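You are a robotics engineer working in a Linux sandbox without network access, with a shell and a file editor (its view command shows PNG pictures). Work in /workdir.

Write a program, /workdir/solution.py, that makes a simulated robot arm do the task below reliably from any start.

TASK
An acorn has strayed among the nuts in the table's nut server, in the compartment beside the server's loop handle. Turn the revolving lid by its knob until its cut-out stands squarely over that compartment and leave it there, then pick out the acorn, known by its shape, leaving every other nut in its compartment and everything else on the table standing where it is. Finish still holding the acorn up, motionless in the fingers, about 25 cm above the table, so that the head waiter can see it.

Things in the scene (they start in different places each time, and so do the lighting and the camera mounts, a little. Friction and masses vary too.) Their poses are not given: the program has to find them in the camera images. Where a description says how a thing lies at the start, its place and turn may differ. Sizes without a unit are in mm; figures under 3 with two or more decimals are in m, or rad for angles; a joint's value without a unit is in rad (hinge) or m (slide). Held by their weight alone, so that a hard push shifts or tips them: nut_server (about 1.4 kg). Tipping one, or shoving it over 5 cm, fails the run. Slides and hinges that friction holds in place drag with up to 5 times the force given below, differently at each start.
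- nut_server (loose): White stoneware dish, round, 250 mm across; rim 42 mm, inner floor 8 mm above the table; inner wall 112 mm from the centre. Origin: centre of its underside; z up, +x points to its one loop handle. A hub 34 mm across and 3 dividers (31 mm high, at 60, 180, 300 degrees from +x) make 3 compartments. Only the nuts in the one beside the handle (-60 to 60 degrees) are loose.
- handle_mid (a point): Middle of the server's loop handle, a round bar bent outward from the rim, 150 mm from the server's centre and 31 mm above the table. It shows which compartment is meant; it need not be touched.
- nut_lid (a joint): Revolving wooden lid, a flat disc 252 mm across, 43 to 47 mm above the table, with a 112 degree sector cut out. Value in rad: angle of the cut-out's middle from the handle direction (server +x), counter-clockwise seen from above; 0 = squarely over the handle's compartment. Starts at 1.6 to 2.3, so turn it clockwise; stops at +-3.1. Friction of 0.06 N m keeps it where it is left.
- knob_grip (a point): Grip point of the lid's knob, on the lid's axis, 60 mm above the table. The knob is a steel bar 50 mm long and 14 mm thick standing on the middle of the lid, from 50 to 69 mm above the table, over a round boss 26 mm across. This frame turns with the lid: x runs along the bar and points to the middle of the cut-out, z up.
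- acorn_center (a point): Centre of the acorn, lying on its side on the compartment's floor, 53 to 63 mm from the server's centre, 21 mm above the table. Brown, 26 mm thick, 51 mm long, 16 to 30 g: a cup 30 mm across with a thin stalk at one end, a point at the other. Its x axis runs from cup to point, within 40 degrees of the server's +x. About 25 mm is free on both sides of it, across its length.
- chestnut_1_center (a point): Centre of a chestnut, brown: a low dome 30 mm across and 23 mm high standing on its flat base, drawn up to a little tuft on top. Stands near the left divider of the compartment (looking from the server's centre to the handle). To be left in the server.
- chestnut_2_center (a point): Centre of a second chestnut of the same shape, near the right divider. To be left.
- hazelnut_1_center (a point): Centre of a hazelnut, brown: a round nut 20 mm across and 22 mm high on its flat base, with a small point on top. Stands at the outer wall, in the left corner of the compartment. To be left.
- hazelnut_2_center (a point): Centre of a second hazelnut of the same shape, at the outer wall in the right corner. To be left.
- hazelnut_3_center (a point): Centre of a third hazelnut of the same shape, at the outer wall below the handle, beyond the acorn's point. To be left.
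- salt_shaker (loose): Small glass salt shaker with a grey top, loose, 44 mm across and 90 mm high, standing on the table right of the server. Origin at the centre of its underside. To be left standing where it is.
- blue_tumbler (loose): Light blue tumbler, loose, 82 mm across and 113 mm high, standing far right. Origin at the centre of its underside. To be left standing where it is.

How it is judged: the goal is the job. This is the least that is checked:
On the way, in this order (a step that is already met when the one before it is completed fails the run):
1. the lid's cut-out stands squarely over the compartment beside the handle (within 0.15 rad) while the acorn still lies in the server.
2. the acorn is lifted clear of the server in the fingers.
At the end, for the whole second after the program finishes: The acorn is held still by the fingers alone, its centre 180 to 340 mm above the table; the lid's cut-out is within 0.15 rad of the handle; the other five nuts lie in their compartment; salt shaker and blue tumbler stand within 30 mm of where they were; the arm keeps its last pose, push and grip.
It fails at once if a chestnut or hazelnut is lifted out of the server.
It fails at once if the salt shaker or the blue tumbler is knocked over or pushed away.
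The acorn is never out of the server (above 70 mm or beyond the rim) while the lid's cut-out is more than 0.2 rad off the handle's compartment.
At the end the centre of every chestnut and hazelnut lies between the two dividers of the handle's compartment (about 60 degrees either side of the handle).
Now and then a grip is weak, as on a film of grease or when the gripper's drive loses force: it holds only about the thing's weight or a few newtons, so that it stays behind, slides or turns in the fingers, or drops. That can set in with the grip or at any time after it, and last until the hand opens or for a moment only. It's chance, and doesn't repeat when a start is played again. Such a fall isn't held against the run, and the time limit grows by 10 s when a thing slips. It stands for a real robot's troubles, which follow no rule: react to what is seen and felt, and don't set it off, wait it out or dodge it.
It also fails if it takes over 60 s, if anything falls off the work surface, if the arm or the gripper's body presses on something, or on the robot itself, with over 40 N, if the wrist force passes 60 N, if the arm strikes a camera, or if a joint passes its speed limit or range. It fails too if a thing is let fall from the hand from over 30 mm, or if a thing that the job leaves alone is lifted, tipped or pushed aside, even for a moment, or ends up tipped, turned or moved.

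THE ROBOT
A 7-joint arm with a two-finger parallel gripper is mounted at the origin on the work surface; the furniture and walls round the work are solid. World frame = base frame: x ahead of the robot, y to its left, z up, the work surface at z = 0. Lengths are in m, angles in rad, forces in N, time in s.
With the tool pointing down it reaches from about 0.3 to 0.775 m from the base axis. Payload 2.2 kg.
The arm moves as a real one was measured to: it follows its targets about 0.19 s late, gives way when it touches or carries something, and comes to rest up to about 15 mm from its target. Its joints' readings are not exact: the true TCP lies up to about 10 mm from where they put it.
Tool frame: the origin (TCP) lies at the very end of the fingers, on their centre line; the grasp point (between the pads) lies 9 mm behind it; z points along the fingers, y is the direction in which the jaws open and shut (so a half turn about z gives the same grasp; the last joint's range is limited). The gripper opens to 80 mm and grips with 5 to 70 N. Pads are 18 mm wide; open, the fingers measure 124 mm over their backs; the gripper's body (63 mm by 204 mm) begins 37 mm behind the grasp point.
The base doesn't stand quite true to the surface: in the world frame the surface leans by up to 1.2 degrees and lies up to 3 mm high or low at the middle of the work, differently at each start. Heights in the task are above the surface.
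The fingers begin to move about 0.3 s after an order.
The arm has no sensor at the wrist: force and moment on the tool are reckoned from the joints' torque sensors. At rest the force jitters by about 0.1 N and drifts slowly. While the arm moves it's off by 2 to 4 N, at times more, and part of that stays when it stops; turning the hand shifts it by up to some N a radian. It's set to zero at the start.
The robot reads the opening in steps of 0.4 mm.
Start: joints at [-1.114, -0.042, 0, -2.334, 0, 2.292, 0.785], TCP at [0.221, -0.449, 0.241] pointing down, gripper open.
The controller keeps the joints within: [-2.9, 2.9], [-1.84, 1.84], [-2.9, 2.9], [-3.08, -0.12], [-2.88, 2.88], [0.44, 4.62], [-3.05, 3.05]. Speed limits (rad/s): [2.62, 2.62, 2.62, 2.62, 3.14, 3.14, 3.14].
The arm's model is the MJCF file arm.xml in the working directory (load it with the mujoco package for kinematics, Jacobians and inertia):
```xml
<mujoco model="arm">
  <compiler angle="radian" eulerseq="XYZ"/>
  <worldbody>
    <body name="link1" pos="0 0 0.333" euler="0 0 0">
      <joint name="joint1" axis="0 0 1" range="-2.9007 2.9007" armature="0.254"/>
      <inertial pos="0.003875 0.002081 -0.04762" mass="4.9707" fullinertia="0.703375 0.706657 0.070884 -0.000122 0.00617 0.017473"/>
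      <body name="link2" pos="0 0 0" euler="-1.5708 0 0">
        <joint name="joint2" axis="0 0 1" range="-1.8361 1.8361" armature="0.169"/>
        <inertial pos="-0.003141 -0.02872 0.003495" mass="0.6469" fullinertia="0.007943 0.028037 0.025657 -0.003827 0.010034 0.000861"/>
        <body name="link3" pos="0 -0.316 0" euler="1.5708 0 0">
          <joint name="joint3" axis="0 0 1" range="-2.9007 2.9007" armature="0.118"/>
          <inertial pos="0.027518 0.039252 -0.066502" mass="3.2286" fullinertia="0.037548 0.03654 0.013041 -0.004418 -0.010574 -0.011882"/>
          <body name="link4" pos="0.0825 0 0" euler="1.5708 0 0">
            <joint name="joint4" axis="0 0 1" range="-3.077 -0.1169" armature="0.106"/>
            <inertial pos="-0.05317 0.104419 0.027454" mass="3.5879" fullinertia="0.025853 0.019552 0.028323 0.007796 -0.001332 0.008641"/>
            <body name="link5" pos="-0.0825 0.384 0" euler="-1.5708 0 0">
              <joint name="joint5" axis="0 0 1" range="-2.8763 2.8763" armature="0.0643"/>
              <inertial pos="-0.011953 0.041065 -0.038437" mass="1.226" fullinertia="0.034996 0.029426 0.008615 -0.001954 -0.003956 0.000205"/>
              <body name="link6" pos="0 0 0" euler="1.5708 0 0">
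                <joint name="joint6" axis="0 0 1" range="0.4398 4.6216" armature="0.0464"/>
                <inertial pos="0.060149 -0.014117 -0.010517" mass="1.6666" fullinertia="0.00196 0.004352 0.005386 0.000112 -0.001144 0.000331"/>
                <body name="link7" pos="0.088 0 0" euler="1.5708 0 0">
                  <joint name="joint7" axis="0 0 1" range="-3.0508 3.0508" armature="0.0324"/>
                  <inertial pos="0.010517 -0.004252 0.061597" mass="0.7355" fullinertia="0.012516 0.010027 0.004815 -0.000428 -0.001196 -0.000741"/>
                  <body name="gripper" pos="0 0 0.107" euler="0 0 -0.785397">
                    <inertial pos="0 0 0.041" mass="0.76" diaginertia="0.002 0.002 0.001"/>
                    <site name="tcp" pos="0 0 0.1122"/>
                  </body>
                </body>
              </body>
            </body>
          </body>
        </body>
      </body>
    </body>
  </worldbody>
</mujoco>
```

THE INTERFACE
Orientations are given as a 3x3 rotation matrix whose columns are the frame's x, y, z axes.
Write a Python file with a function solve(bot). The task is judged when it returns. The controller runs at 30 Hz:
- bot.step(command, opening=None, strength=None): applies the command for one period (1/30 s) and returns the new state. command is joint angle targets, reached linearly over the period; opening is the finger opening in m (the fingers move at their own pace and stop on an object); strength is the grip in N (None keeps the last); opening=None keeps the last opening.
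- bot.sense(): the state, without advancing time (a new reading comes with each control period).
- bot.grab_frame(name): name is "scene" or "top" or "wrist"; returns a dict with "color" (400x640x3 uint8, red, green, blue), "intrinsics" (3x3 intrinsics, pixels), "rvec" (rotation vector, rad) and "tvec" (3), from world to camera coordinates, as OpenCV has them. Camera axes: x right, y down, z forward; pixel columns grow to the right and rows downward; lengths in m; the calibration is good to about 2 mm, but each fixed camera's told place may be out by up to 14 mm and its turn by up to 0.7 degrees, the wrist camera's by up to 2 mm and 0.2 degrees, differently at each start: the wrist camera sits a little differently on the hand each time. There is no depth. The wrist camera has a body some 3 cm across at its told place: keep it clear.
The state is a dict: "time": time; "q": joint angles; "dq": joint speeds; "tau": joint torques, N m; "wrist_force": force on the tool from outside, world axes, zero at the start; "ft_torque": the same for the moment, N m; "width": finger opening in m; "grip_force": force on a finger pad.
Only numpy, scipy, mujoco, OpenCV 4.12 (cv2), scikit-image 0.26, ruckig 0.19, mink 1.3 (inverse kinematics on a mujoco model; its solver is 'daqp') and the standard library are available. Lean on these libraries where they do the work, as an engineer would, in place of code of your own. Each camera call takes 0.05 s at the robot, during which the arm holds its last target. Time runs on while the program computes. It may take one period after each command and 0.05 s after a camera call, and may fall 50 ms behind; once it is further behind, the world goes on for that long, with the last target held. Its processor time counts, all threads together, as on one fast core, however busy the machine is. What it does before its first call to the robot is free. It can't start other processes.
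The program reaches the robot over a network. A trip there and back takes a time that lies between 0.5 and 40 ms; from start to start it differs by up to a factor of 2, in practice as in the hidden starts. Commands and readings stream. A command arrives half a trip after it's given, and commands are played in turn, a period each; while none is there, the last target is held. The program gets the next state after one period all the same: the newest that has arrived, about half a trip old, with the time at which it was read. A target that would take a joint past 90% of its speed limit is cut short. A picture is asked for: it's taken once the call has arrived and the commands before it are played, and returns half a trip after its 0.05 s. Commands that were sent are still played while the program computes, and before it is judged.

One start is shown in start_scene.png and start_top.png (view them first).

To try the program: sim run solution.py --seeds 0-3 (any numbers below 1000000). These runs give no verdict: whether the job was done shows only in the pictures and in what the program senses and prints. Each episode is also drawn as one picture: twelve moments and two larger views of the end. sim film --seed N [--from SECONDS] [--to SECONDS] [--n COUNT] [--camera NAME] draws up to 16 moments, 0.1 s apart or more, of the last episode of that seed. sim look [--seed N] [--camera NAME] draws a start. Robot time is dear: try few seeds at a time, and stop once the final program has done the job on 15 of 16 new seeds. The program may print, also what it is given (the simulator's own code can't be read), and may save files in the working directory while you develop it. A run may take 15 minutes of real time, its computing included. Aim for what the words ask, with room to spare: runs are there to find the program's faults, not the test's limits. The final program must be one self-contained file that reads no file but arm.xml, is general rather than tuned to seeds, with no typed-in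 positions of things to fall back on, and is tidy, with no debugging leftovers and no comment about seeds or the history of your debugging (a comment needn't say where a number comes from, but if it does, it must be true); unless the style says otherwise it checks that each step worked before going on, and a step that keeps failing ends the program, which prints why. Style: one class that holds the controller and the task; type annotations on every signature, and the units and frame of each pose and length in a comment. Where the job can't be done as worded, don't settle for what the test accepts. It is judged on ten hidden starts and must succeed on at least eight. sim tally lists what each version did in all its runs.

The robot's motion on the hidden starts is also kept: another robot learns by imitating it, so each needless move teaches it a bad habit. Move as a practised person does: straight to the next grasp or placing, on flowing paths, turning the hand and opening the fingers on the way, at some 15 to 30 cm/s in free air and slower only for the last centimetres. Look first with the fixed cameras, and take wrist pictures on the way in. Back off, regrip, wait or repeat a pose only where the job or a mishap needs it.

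View /workdir/start_scene.png

View /workdir/start_top.png

```bash
cd /workdir; ls -la; sim --help; sim run --help; sim look --help; sim film --help; nproc
```

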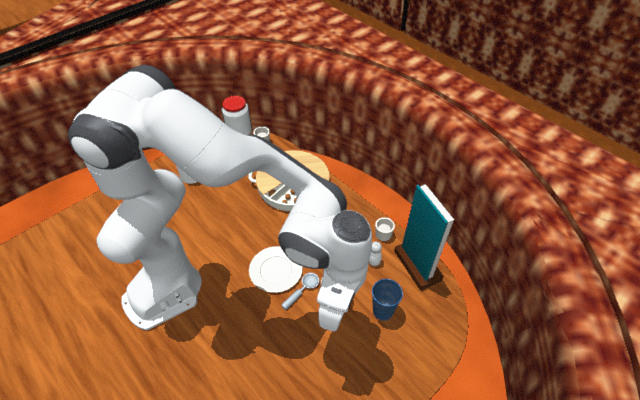

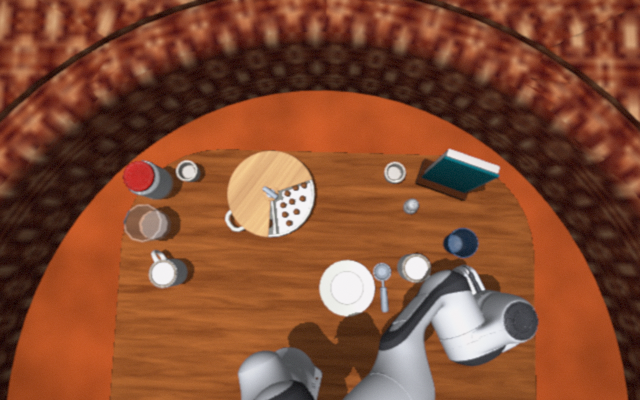

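```text
total 872
drwxr-xr-x  3 agent agent   4096 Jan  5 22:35 .
drwxr-xr-x 23 root  root    4096 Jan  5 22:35 ..
-rw-r--r--  1 agent agent   2539 Jan  1  1970 arm.xml
drwxr-xr-x  2 agent agent   4096 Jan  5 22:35 pics
-rw-r--r--  1 agent agent 463387 Jan  1  1970 start_scene.png
-rw-r--r--  1 agent agent 408894 Jan  1  1970 start_top.png
usage: sim [-h] {run,look,film,tally} ...

positional arguments:
  {run,look,film,tally}

options:
  -h, --help            show this help message and exit
usage: sim run [-h] [--seeds SEEDS] [--film] program

positional arguments:
  program

options:
  -h, --help     show this help message and exit
  --seeds SEEDS
  --film
usage: sim look [-h] [--seed SEED] [--camera CAMERA]

options:
  -h, --help       show this help message and exit
  --seed SEED
  --camera CAMERA
usage: sim film [-h] [--seed SEED] [--from START] [--to STOP] [--n N]
                [--camera CAMERA]

options:
  -h, --help       show this help message and exit
  --seed SEED
  --from START
  --to STOP
  --n N
  --camera CAMERA
4
```

```bash
cd /workdir; for s in 0 1 2 3 4 5 6 7; do sim look --seed $s --camera top; done; sim look --seed 0 --camera wrist; ls pics; sim tally
```

```text
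picture: /workdir/pics/look_1.png
picture: /workdir/pics/look_2.png
picture: /workdir/pics/look_3.png
picture: /workdir/pics/look_4.png
picture: /workdir/pics/look_5.png
picture: /workdir/pics/look_6.png
picture: /workdir/pics/look_7.png
picture: /workdir/pics/look_8.png
picture: /workdir/pics/look_9.png
look_1.png
look_2.png
look_3.png
look_4.png
look_5.png
look_6.png
look_7.png
look_8.png
look_9.png
no runs yet
```

```bash
cd /workdir; python -c "
import cv2,numpy as np
I=[cv2.imread(f'pics/look_{i}.png') for i in range(1,9)]
print(I[0].shape)
I=[cv2.resize(i[110:350,100:540],None,fx=1.8,fy=1.8,interpolation=cv2.INTER_CUBIC) for i in I]
cv2.imwrite('m.png',np.vstack([np.hstack(I[i:i+2]) for i in range(0,8,2)]))"
```

View /workdir/m.png

View /workdir/pics/look_9.png

```text
(400, 640, 3)
```

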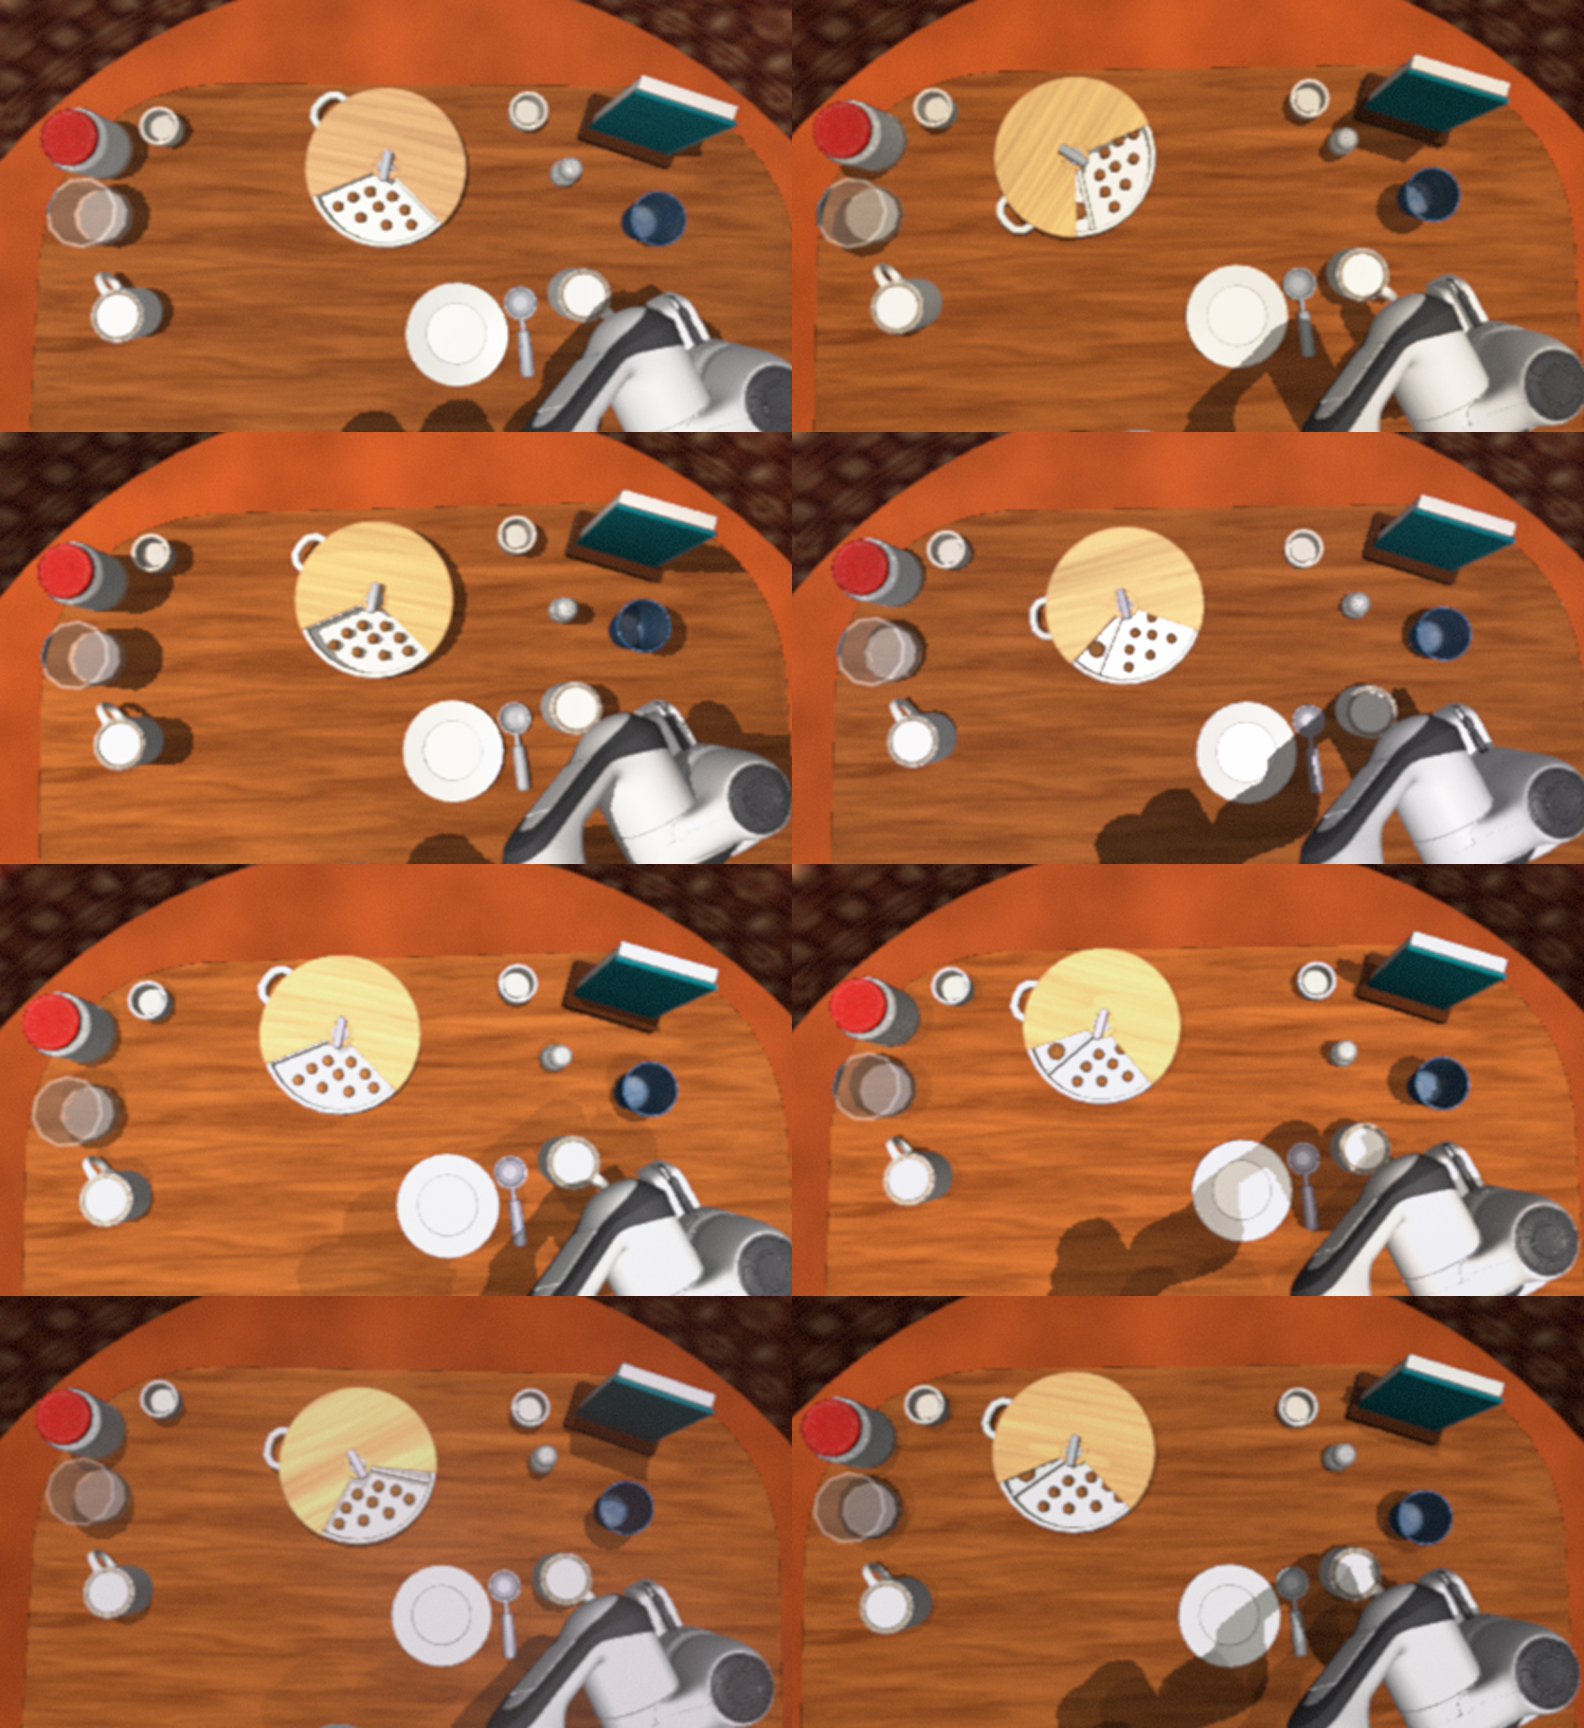

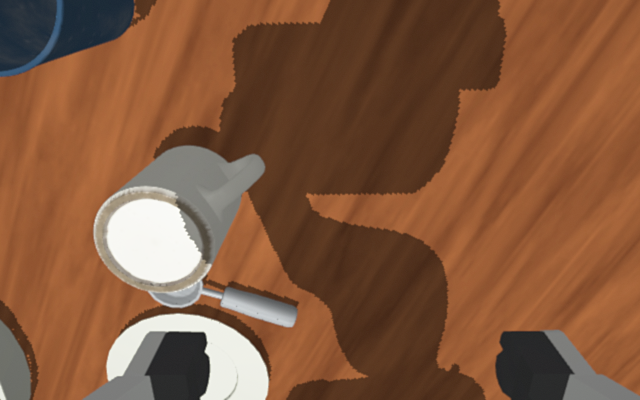

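```bash
cd /workdir; mkdir -p dev; cat > dev/probe.py <<'E'
import numpy as np, pickle, cv2, mujoco, time, os
def solve(bot):
    m=mujoco.MjModel.from_xml_path('arm.xml'); d=mujoco.MjData(m)
    s=bot.sense(); F={n:bot.grab_frame(n) for n in('top','scene','wrist')}
    d.qpos[:]=s['q']; mujoco.mj_kinematics(m,d)
    p=d.site_xpos[0];R=d.site_xmat[0].reshape(3,3)
    np.set_printoptions(precision=4,suppress=True)
    print(s,p,R)
    for n,f in F.items():
        Rc=cv2.Rodrigues(np.array(f['rvec']))[0]; c=-Rc.T@f['tvec']
        print(n,f['intrinsics'],c,Rc.T)
    print(R.T@(c-p),R.T@Rc.T)
    k=len([x for x in os.listdir('dev') if x.startswith('probe_')])
    pickle.dump(F,open(f'dev/probe_{k}.pkl','wb'))
E
sim run dev/probe.py --seeds 0-1; ls dev
```

```text
seed 0: ran (1.47 s)
  peaks (forces smoothed over 0.04 s; joint_speed as a share of its limit): {'wrist_N': 0.06, 'joint_speed': 0.0}
  printed:
    {'time': 0.0, 'q': array([-1.1141, -0.0417,  0.0001, -2.3373,  0.    ,  2.2925,  0.7854]), 'dq': array([-0.0023, -0.0017, -0.002 , -0.0011,  0.001 ,  0.0041,  0.0005]), 'tau': array([ -0.1322, -26.8553,  -0.1691,  21.2866,   0.4741,   2.4233,
             0.0434]), 'wrist_force': array([0., 0., 0.]), 'ft_torque': array([-0.0018, -0.0012, -0.0028]), 'grip_force': 0.0, 'width': 0.08034} [ 0.22   -0.4476  0.2399] [[ 0.4411 -0.8975 -0.0014]
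     [-0.8975 -0.4411  0.0028]
     [-0.0031 -0.     -1.    ]]
    top [[471.1574   0.     328.0322]
     [  0.     471.1574 202.6499]
     [  0.       0.       1.    ]] [ 0.3645 -0.0993  1.3787] [[-0.003  -0.9939  0.1104]
     [-0.9999  0.0041  0.0095]
     [-0.0099 -0.1103 -0.9938]]
    scene [[453.9971   0.     322.3961]
     [  0.     453.9971 206.3905]
     [  0.       0.       1.    ]] [-0.1343 -0.7916  1.1503] [[ 0.7114 -0.5539  0.4325]
     [-0.7018 -0.5276  0.4786]
     [-0.0369 -0.644  -0.7641]]
    wrist [[420.435    0.     321.5927]
     [  0.     420.435  193.3852]
     [  0.       0.       1.    ]] [ 0.2627 -0.5191  0.3336] [[-0.8977 -0.4074 -0.1679]
     [-0.4407  0.8306  0.3404]
     [ 0.0008  0.3795 -0.9252]]
    [ 0.0827 -0.0068 -0.094 ] [[-0.0004 -0.9264 -0.3766]
     [ 1.     -0.0007  0.0006]
     [-0.0008 -0.3766  0.9264]]
seed 1: ran (1.47 s)
  peaks (forces smoothed over 0.04 s; joint_speed as a share of its limit): {'wrist_N': 0.06, 'joint_speed': 0.0}
  printed:
    {'time': 0.0, 'q': array([-1.1141, -0.0417,  0.0001, -2.3373,  0.    ,  2.2925,  0.7854]), 'dq': array([-0.002 , -0.0004,  0.0026,  0.0027,  0.0015,  0.0017,  0.0012]), 'tau': array([  0.4121, -26.9297,   0.3904,  21.2557,   0.4727,   2.4189,
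             0.0431]), 'wrist_force': array([0., 0., 0.]), 'ft_torque': array([ 0.0027, -0.0063,  0.0019]), 'grip_force': 0.0, 'width': 0.08034} [ 0.22   -0.4476  0.2399] [[ 0.4411 -0.8975 -0.0014]
     [-0.8975 -0.4411  0.0028]
     [-0.0031 -0.     -1.    ]]
    top [[471.1574   0.     328.0322]
     [  0.     471.1574 202.6499]
     [  0.       0.       1.    ]] [ 0.3765 -0.0901  1.3671] [[-0.019  -0.9973  0.0704]
     [-0.9998  0.0188 -0.0025]
     [ 0.0011 -0.0705 -0.9975]]
    scene [[453.9971   0.     322.3961]
     [  0.     453.9971 206.3905]
     [  0.       0.       1.    ]] [-0.0959 -0.7568  1.1606] [[ 0.7225 -0.5396  0.4324]
     [-0.6912 -0.5495  0.4693]
     [-0.0157 -0.6379 -0.7699]]
    wrist [[420.435    0.     321.5927]
     [  0.     420.435  193.3852]
     [  0.       0.       1.    ]] [ 0.2627 -0.5191  0.3336] [[-0.8977 -0.4074 -0.1679]
     [-0.4407  0.8306  0.3404]
     [ 0.0008  0.3795 -0.9252]]
    [ 0.0827 -0.0068 -0.094 ] [[-0.0004 -0.9264 -0.3766]
     [ 1.     -0.0007  0.0006]
     [-0.0008 -0.3766  0.9264]]
2 run
probe.py
probe_0.pkl
probe_1.pkl
```

```bash
cd /workdir; python -c "
import cv2,numpy as np,pickle
I=[cv2.imread(f'pics/look_{i}.png')[130:270,200:380].astype(np.float32) for i in range(1,9)]
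rows=[]
for i in I:
  b,g,r=cv2.split(i+1)
  rows.append(np.vstack([i,cv2.merge([(g/r-.3)*300]*3),cv2.merge([(b/g-.3)*300]*3)]))
cv2.imwrite('m.png',cv2.resize(np.hstack(rows).clip(0,255).astype('u1'),None,fx=1.3,fy=1.3))
W=[pickle.load(open(f'dev/probe_{k}.pkl','rb'))['wrist']['color'][300:,:,::-1] for k in (0,1)]
cv2.imwrite('m2.png',cv2.resize(np.vstack(W),None,fx=2.5,fy=2.5))
import mink,ruckig;print([x for x in dir(mink) if x[0]!='_'])
"
```

View /workdir/m.png

View /workdir/m2.png

```text
['AxisAlignTask', 'CollisionAvoidanceLimit', 'ComTask', 'Configuration', 'ConfigurationLimit', 'Constraint', 'DampingTask', 'DofFreezingTask', 'EqualityConstraintTask', 'FRAME_TO_ENUM', 'FRAME_TO_JAC_FUNC', 'FRAME_TO_POS_ATTR', 'FRAME_TO_XMAT_ATTR', 'FrameTask', 'FreeJointVelocityLimit', 'IntegrationTimestepNotSet', 'InvalidConstraint', 'InvalidDamping', 'InvalidFrame', 'InvalidGain', 'InvalidKeyframe', 'InvalidMocapBody', 'InvalidTarget', 'KineticEnergyRegularizationTask', 'Limit', 'LimitDefinitionError', 'LookAtTask', 'MatrixLieGroup', 'MinkError', 'NoSolutionFound', 'NotWithinConfigurationLimits', 'Objective', 'PostureTask', 'RelativeFrameTask', 'SE3', 'SO3', 'SUPPORTED_FRAMES', 'TargetNotSet', 'Task', 'TaskDefinitionError', 'UnsupportedFrame', 'VelocityLimit', 'build_ik', 'configuration', 'constants', 'custom_configuration_vector', 'exceptions', 'get_body_geom_ids', 'get_body_joint_ids', 'get_freejoint_dims', 'get_subtree_body_ids', 'get_subtree_geom_ids', 'get_subtree_joint_ids', 'lie', 'limits', 'move_mocap_to_frame', 'solve_ik', 'tasks', 'utils']
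```

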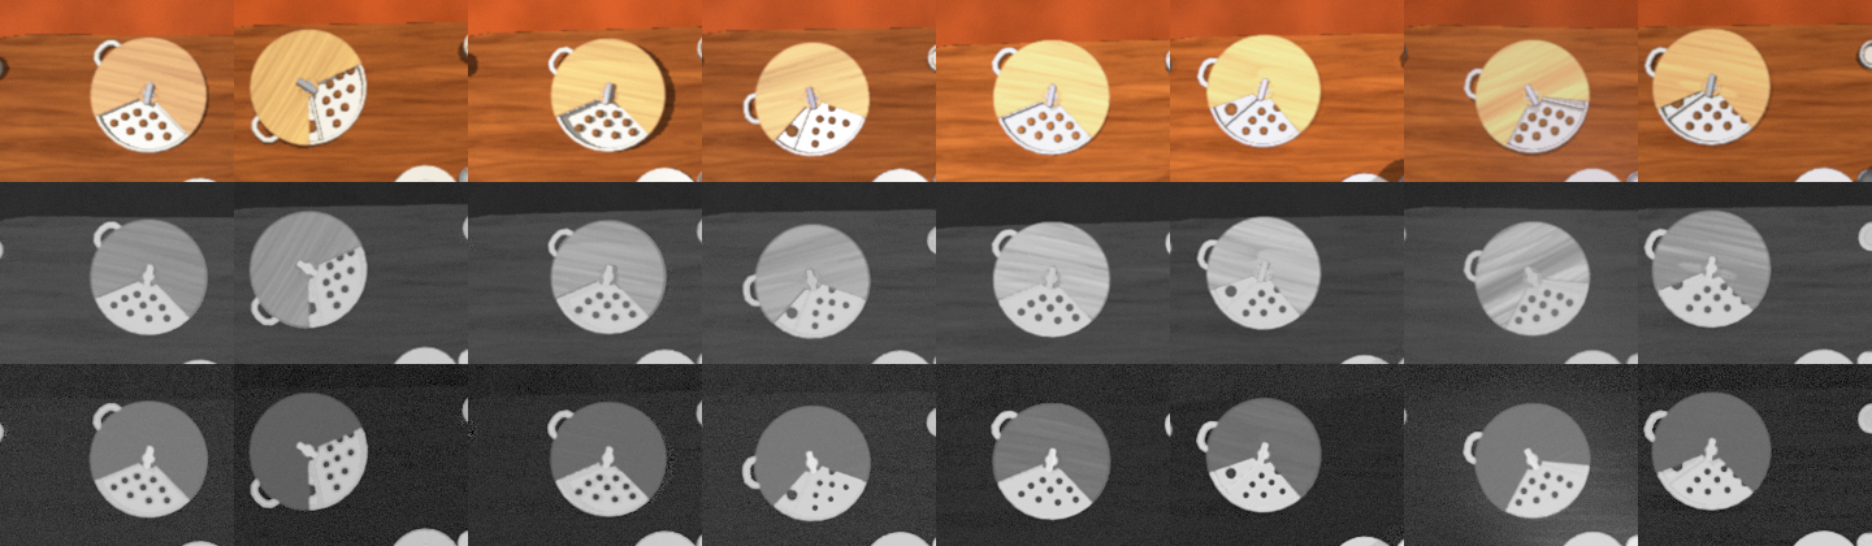

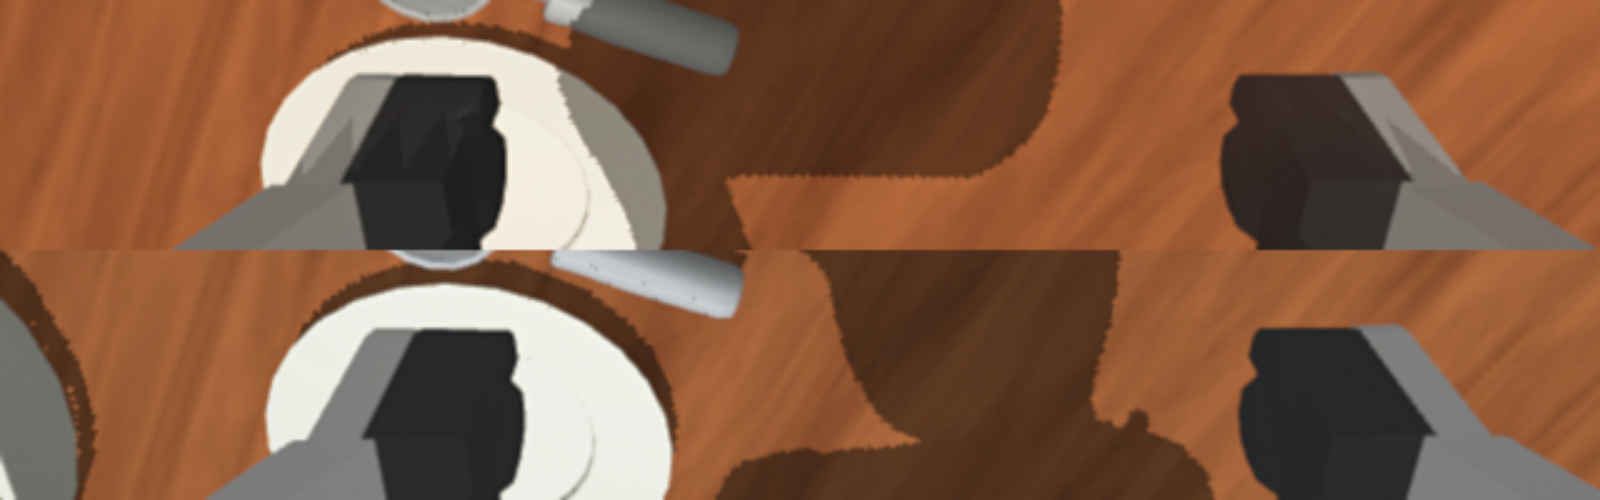

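```bash
cd /workdir; cat > dev/fly.py <<'E'
import numpy as np, pickle, cv2, mujoco, time, os, mink, ruckig
from scipy.spatial.transform import Rotation as Rot
def plan_view(f,z,c,half,res):
    R=cv2.Rodrigues(np.array(f['rvec']))[0];n=int(2*half/res)+1
    H=f['intrinsics']@np.c_[R[:,0]*res,R[:,1]*res,R@[c[0]-half,c[1]-half,z]+f['tvec']]
    return cv2.warpPerspective(f['color'],H,(n,n),flags=cv2.INTER_LINEAR|cv2.WARP_INVERSE_MAP).astype('f4')+1
def find(f):
    I=plan_view(f,.047,(.5,0),.5,.004)
    m=(I[...,1]/I[...,0]>.66).astype('f4')
    r=np.hypot(*np.mgrid[-40:41,-40:41])*.004
    k=((r>.1)&(r<.126))*1.-((r>.126)&(r<.15))
    s=cv2.filter2D(m,-1,k);j,i=np.unravel_index(s.argmax(),s.shape)
    return np.array([i*.004,j*.004-.5])
def solve(bot):
    m=mujoco.MjModel.from_xml_path('arm.xml');cfg=mink.Configuration(m)
    task=mink.FrameTask('tcp','site',1.,.3);post=mink.PostureTask(m,[0,0,.02,0,0,0,0]);post.set_target(np.zeros(7))
    s=bot.sense();cfg.update(s['q']);f=bot.grab_frame('top');c=find(f);print(c)
    otg=ruckig.Ruckig(4,1/30);i=ruckig.InputParameter(4);o=ruckig.OutputParameter(4)
    i.current_position=[.22,-.4476,.24,-1.114];i.max_velocity=[.25,.25,.2,1.8];i.max_acceleration=[.7,.7,.7,4];i.max_jerk=[4,4,4,25]
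    log=[];fr=[('top',0,f,s)]
    def step(op=None):
        s=bot.step(cfg.q.copy(),op);log.append((cfg.q.copy(),s))
    def snap():
        t=bot.sense()['time'];f=bot.grab_frame('wrist');fr.append(('wrist',t,f,bot.sense()))
    def go(p,every=0,hold=30,op=None):
        i.target_position=list(p);k=0
        while True:
            r=otg.update(i,o);o.pass_to_input(i);x=o.new_position
            R=Rot.from_euler('ZX',[x[3],np.pi]).as_matrix()
            task.set_target(mink.SE3.from_rotation_and_translation(mink.SO3.from_matrix(R),np.array(x[:3])))
            for _ in range(3):cfg.integrate_inplace(mink.solve_ik(cfg,[task,post],1.,'daqp',1e-6),1.)
            step(op);k+=1
            if every and k%every==0 and k>40:snap()
            if r!=ruckig.Result.Working:break
        for _ in range(hold):step()
        snap()
    k=len([x for x in os.listdir('dev') if x.startswith('fly_')])
    y0,y1=[(2.95,.8),(.95,-.9)][k]
    go([*c,.18,y0],12);go([*c,.10,y0],op=.04);go([*c,.10,y1]);go([*c,.13,y1]);go([c[0]+.01,c[1]+.01,.13,y1]);go([c[0],c[1]+.06,.10,y1])
    fr.append(('top',0,bot.grab_frame('top'),s));fr.append(('scene',0,bot.grab_frame('scene'),s))
    pickle.dump((log,fr),open(f'dev/fly_{k}.pkl','wb'))
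E
sim run dev/fly.py --seeds 0-1
cat > dev/a.py <<'E'
import pickle,numpy as np,cv2,mujoco
np.set_printoptions(precision=1,suppress=True,linewidth=170)
m=mujoco.MjModel.from_xml_path('arm.xml'); d=mujoco.MjData(m)
def fk(q):
    d.qpos[:]=q;mujoco.mj_kinematics(m,d);return d.site_xpos[0].copy(),d.site_xmat[0].reshape(3,3).copy()
I=[]
for k in (0,1):
    log,fr=pickle.load(open(f'dev/fly_{k}.pkl','rb'))
    I+=[f[2]['color'][...,::-1] for f in fr[1:]]
    for q,s in log[::8]:print('%.2f'%s['time'],fk(q)[0]*1e3,(fk(s['q'])[0]-fk(q)[0])*1e3,(s['q']-q)*1e3,s['wrist_force'],round(s['width']*1e3,1))
    for n,t,f,s in fr:
        p,R=fk(s['q']);Rc=cv2.Rodrigues(f['rvec'])[0];print(n,t,s['time'],R.T@(-Rc.T@f['tvec']-p)*1e3)
while len(I)%4:I.append(I[0]*0)
cv2.imwrite('m.png',cv2.resize(np.vstack([np.hstack(I[i:i+4]) for i in range(0,len(I),4)]),None,fx=.75,fy=.75))
E
python dev/a.py
```

View /workdir/m.png

```text
seed 0: ran (15.54 s)
  peaks (forces smoothed over 0.04 s; joint_speed as a share of its limit): {'wrist_N': 1.13, 'joint_speed': 0.57}
  printed:
    [ 0.512 -0.048]
seed 1: ran (15.55 s)
  peaks (forces smoothed over 0.04 s; joint_speed as a share of its limit): {'wrist_N': 1.23, 'joint_speed': 0.57}
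  printed:
    [0.492 0.104]
seed 0 drawn, picture: /workdir/pics/film_4_0.png
seed 1 drawn, picture: /workdir/pics/film_4_1.png
2 run
0.09 [ 220.  -447.6  240. ] [-0.  -0.  -0.1] [-0.2  1.7  0.1  2.5  0.  -3.9  0.1] [ 0.  -0.1 -0.1] 80.3
0.36 [ 234.6 -430.9  235. ] [-14.7 -14.6   2.9] [-40.4  16.3   0.3  30.1   0.  -21.3  56.6] [ 0.   0.  -0.4] 80.3
0.62 [ 263.2 -374.6  229.1] [-21.5 -46.5  -1.4] [-95.6  92.7   4.2 109.8   0.  -42.8 206. ] [ 0.4 -0.8  1.2] 80.3
0.89 [ 291.7 -312.2  223.3] [-14.5 -49.7  -3.5] [-107.4  105.5    9.9  112.7    0.   -40.4  271.5] [2.3 1.9 0.3] 80.3
1.16 [ 320.3 -249.9  217.4] [-15.4 -47.2  -0.8] [-120.2   75.    11.    82.2    0.   -37.1  266.8] [2.1 3.7 0.3] 80.3
1.43 [ 348.8 -187.5  211.5] [-17.3 -46.    0.1] [-130.6   42.4   11.4   49.2    0.   -33.8  257.7] [ 1.4  7.3 -0.1] 80.3
1.75 [ 377.4 -125.2  205.6] [-13.  -31.4  -0.2] [-95.7   8.3  11.5  13.6   0.  -27.8 188.4] [-1.1  8.3 -0.8] 80.3
2.02 [405.9 -62.8 199.7] [-22.8 -43.7   4.3] [-127.9  -42.9   11.5  -25.7    0.   -31.6  248.8] [-3.6  8.3 -0.8] 80.3
2.34 [434.5  -0.4 193.8] [-27.  -36.6   4.1] [-100.   -78.7   11.5  -69.7    0.   -17.7  244.8] [-5.1  9.  -0.2] 80.3
2.67 [463.   61.7 187.9] [-24.8 -31.1   5.2] [-73.7 -84.4  11.5 -81.7   0.   -8.7 177.4] [-6.7  7.2 -0.1] 80.3
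2.94 [488.9 100.9 182.1] [-28.8 -25.4   5.4] [ -52.2  -94.    11.5 -100.9    0.    -0.9  133. ] [-8.9  5.7  0.2] 80.3
3.27 [492. 104. 180.] [-9.2 -0.5 -1.5] [ -8.9 -16.3  11.5 -23.7   0.   -2.9  28.6] [-8.1  4.7  0.6] 80.3
3.54 [492. 104. 180.] [-7.  -0.1 -3.1] [ -8.9  -6.6  11.4 -15.5   0.   -2.9  16.6] [-8.   5.4  0.2] 80.3
3.81 [492. 104. 180.] [-6.8 -0.  -2.9] [ -8.9  -6.6  11.4 -15.1   0.   -2.9  15.5] [-8.1  5.7 -0.4] 80.3
4.08 [492. 104. 180.] [-6.8 -0.  -2.9] [ -8.9  -6.6  11.4 -15.1   0.   -2.9  15.4] [-8.2  5.7 -0.4] 80.3
4.40 [492.  104.  178.4] [-6.8 -0.  -1.3] [ -8.9  -9.7  11.4 -14.2   0.   -7.   15.4] [-8.3  5.7 -0.5] 80.3
4.67 [492.  104.  146.7] [-6.7 -0.  27.1] [ -8.9 -69.4  11.4  -1.4   0.  -81.1  15.4] [-8.2  5.5  1.6] 74.9
4.93 [492.  104.  105.9] [-5.3  0.4 32.8] [ -8.9 -85.5  11.4  -5.7   0.  -92.   15.4] [-7.7  4.8  1.2] 49.1
5.20 [492. 104. 100.] [-7.2  0.2 -0.7] [ -8.9  -7.5  11.4  -7.6   0.  -21.8  15.2] [-6.8  5.4  0.6] 40.2
5.47 [492. 104. 100.] [-6.8  0.3 -4.4] [ -8.9   2.3  11.4  -6.2   0.  -12.7  15.1] [-8.   4.3  1.7] 40.2
5.73 [492. 104. 100.] [-6.3  0.5 -4. ] [ -8.9   2.3  11.4  -5.3   0.  -12.7  15.1] [-8.6  4.6  1.1] 40.2
6.00 [492. 104. 100.] [-6.3  0.5 -4. ] [ -8.9   2.3  11.4  -5.3   0.  -12.7  15.1] [-8.8  4.5  1.2] 40.2
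6.33 [492. 104. 100.] [-6.3  0.5 -4. ] [ -8.9   2.3  11.4  -5.3   0.  -12.7  10.9] [-8.8  4.6  1.2] 40.2
6.59 [492. 104. 100.] [-6.2 -0.1 -4. ] [  -8.9    2.3   10.5   -5.3    0.   -12.7 -137. ] [-7.4  4.9  0.7] 40.2
6.86 [492. 104. 100.] [-6.1 -0.6 -4. ] [  -8.9    2.3    9.4   -5.3    0.   -12.7 -327.6] [-6.4  6.4  0.6] 40.2
7.12 [492. 104. 100.] [-5.8 -0.6 -3.9] [  -8.9    2.3    9.4   -5.2    0.   -11.7 -372.6] [-7.2  7.1  1.1] 40.2
7.39 [492. 104. 100.] [-5.5 -0.5 -3.8] [  -8.9    2.3    9.4   -5.1    0.   -10.5 -376.9] [-5.2  9.6 -0.3] 40.2
7.66 [492. 104. 100.] [-5.4 -0.5 -3.8] [  -8.9    2.3    9.4   -5.1    0.    -9.9 -326.3] [-2.7  9.6 -0.6] 40.2
7.92 [492. 104. 100.] [-5.4 -0.5 -3.7] [  -8.9    2.3    9.4   -5.1    0.    -9.9 -137.9] [-1.6  8.8  0. ] 40.2
8.19 [492. 104. 100.] [-5.4 -0.5 -3.7] [ -8.9   2.3   9.4  -5.1   0.   -9.9 -25.5] [0.2 9.7 0.6] 40.2
8.46 [492. 104. 100.] [-5.4 -0.5 -3.8] [ -8.9   2.3   9.4  -5.1   0.   -9.9 -12.4] [-0.9  9.1  0.3] 40.2
8.72 [492. 104. 100.] [-5.4 -0.5 -3.8] [ -8.9   2.3   9.4  -5.1   0.   -9.9 -11.2] [-1.   9.2  0.5] 40.2
8.99 [492. 104. 100.] [-5.4 -0.5 -3.7] [ -8.9   2.3   9.4  -5.1   0.   -9.9 -11.1] [-1.1  9.3  0.6] 40.2
9.32 [492.  104.  105.2] [-5.4 -0.5 -8.9] [ -8.9  15.2   9.4  -4.6   0.    2.5 -11.1] [-1.2  9.3  0.7] 40.2
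9.59 [492.  104.  127.5] [ -1.3   0.4 -25.3] [ -8.9  59.3   9.4  -1.3   0.   56.4 -11.1] [-0.2  9.7 -1.1] 40.2
9.86 [492. 104. 130.] [ 1.9  1.  -9.2] [ -8.9  23.5   9.4  -1.4   0.   34.7 -11.1] [-0.2  8.3 -1.9] 40.2
10.12 [492. 104. 130.] [ 2.1  1.  -5.8] [ -8.9  15.4   9.4  -1.4   0.   27.9 -11.1] [-0.1  8.3 -1.6] 40.2
10.39 [492. 104. 130.] [ 2.   1.  -5.8] [ -8.9  15.4   9.4  -1.4   0.   27.5 -11.1] [ 0.4  8.2 -1.6] 40.2
10.66 [492. 104. 130.] [ 2.   1.  -5.8] [ -8.9  15.4   9.4  -1.4   0.   27.5 -11.1] [ 0.5  8.4 -1.4] 40.2
10.98 [494.8 106.8 130. ] [-0.8 -1.8 -5.8] [-13.2   7.7   9.4 -12.9   0.   31.4 -15.3] [ 0.6  8.3 -1.5] 40.2
11.25 [502. 114. 130.] [-6.3 -7.1 -4.1] [-20.9 -11.9   9.4 -37.1   0.   37.8 -20.8] [-0.7  7.5 -1.7] 40.2
11.52 [502. 114. 130.] [-3.6 -2.5 -1.1] [-13.3 -11.3   9.4 -26.1   0.   30.  -13.8] [ 0.5  7.5 -0.2] 40.2
11.78 [502. 114. 130.] [-3.7 -2.5 -1.7] [-13.2  -9.9   9.4 -25.7   0.   29.9 -13.7] [-0.1  7.5 -1. ] 40.2
12.05 [502. 114. 130.] [-3.7 -2.5 -1.7] [-13.2  -9.7   9.4 -25.5   0.   29.9 -13.7] [-0.   7.  -0.7] 40.2
12.38 [501.8 114.2 129.8] [-3.5 -2.7 -1.5] [-13.6  -9.8   9.4 -24.9   0.   29.3 -14.1] [-0.   7.  -0.6] 40.2
12.64 [497.6 134.2 117.2] [ -0.3 -21.1   9.6] [-49.7 -37.4   9.4 -26.5   0.    0.2 -49. ] [-0.   8.3  1.5] 40.2
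12.91 [493.2 162.3 101.7] [ -4.1 -24.2  12.8] [-52.8 -51.8   9.4 -32.2   0.  -28.6 -52.2] [0.7 6.9 0.1] 40.2
13.18 [492. 164. 100.] [-8.2 -1.9  0.5] [ -8.7 -14.9   9.4 -17.5   0.  -13.1 -12. ] [-0.6  8.4  0.6] 40.2
13.44 [492. 164. 100.] [-7.2 -1.6 -1. ] [ -7.7  -9.3   8.5 -13.8   0.  -10.9 -10.5] [0.5 9.1 1.1] 40.2
13.71 [492. 164. 100.] [-6.8 -1.4 -0.7] [ -7.7  -9.3   8.5 -13.1   0.  -11.  -10.5] [0.5 9.1 0.9] 40.2
13.97 [492. 164. 100.] [-6.8 -1.5 -0.7] [ -7.7  -9.3   8.5 -13.1   0.  -10.9 -10.5] [0.5 9.2 0.8] 40.2
top 0 0.0 [ -255.3  -298.2 -1126.4]
wrist 1.6583 1.7167 [ 70.4   3.6 -94.9]
wrist 2.1167 2.175 [ 71.5  -4.5 -95. ]
wrist 2.575 2.6417 [ 78.3 -12.2 -94.8]
wrist 3.0417 3.1083 [ 86.  -11.1 -95.5]
wrist 4.2083 4.2667 [ 82.7  -6.8 -94. ]
wrist 6.1667 6.225 [ 82.7  -6.8 -94. ]
wrist 9.0583 9.125 [ 82.7  -6.8 -94. ]
wrist 10.7583 10.8167 [ 82.7  -6.8 -94. ]
wrist 12.25 12.3083 [ 82.7  -6.8 -94. ]
wrist 14.075 14.1417 [ 82.7  -6.8 -94. ]
top 0 0.0 [ -255.3  -298.2 -1126.4]
scene 0 0.0 [ 135.3  419.9 -921.1]
Traceback (most recent call last):
  File "/workdir/dev/a.py", line 8, in <module>
    log,fr=pickle.load(open(f'dev/fly_{k}.pkl','rb'))
                       ~~~~^^^^^^^^^^^^^^^^^^^^^^^^^
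FileNotFoundError: [Errno 2] No such file or directory: 'dev/fly_1.pkl'
```

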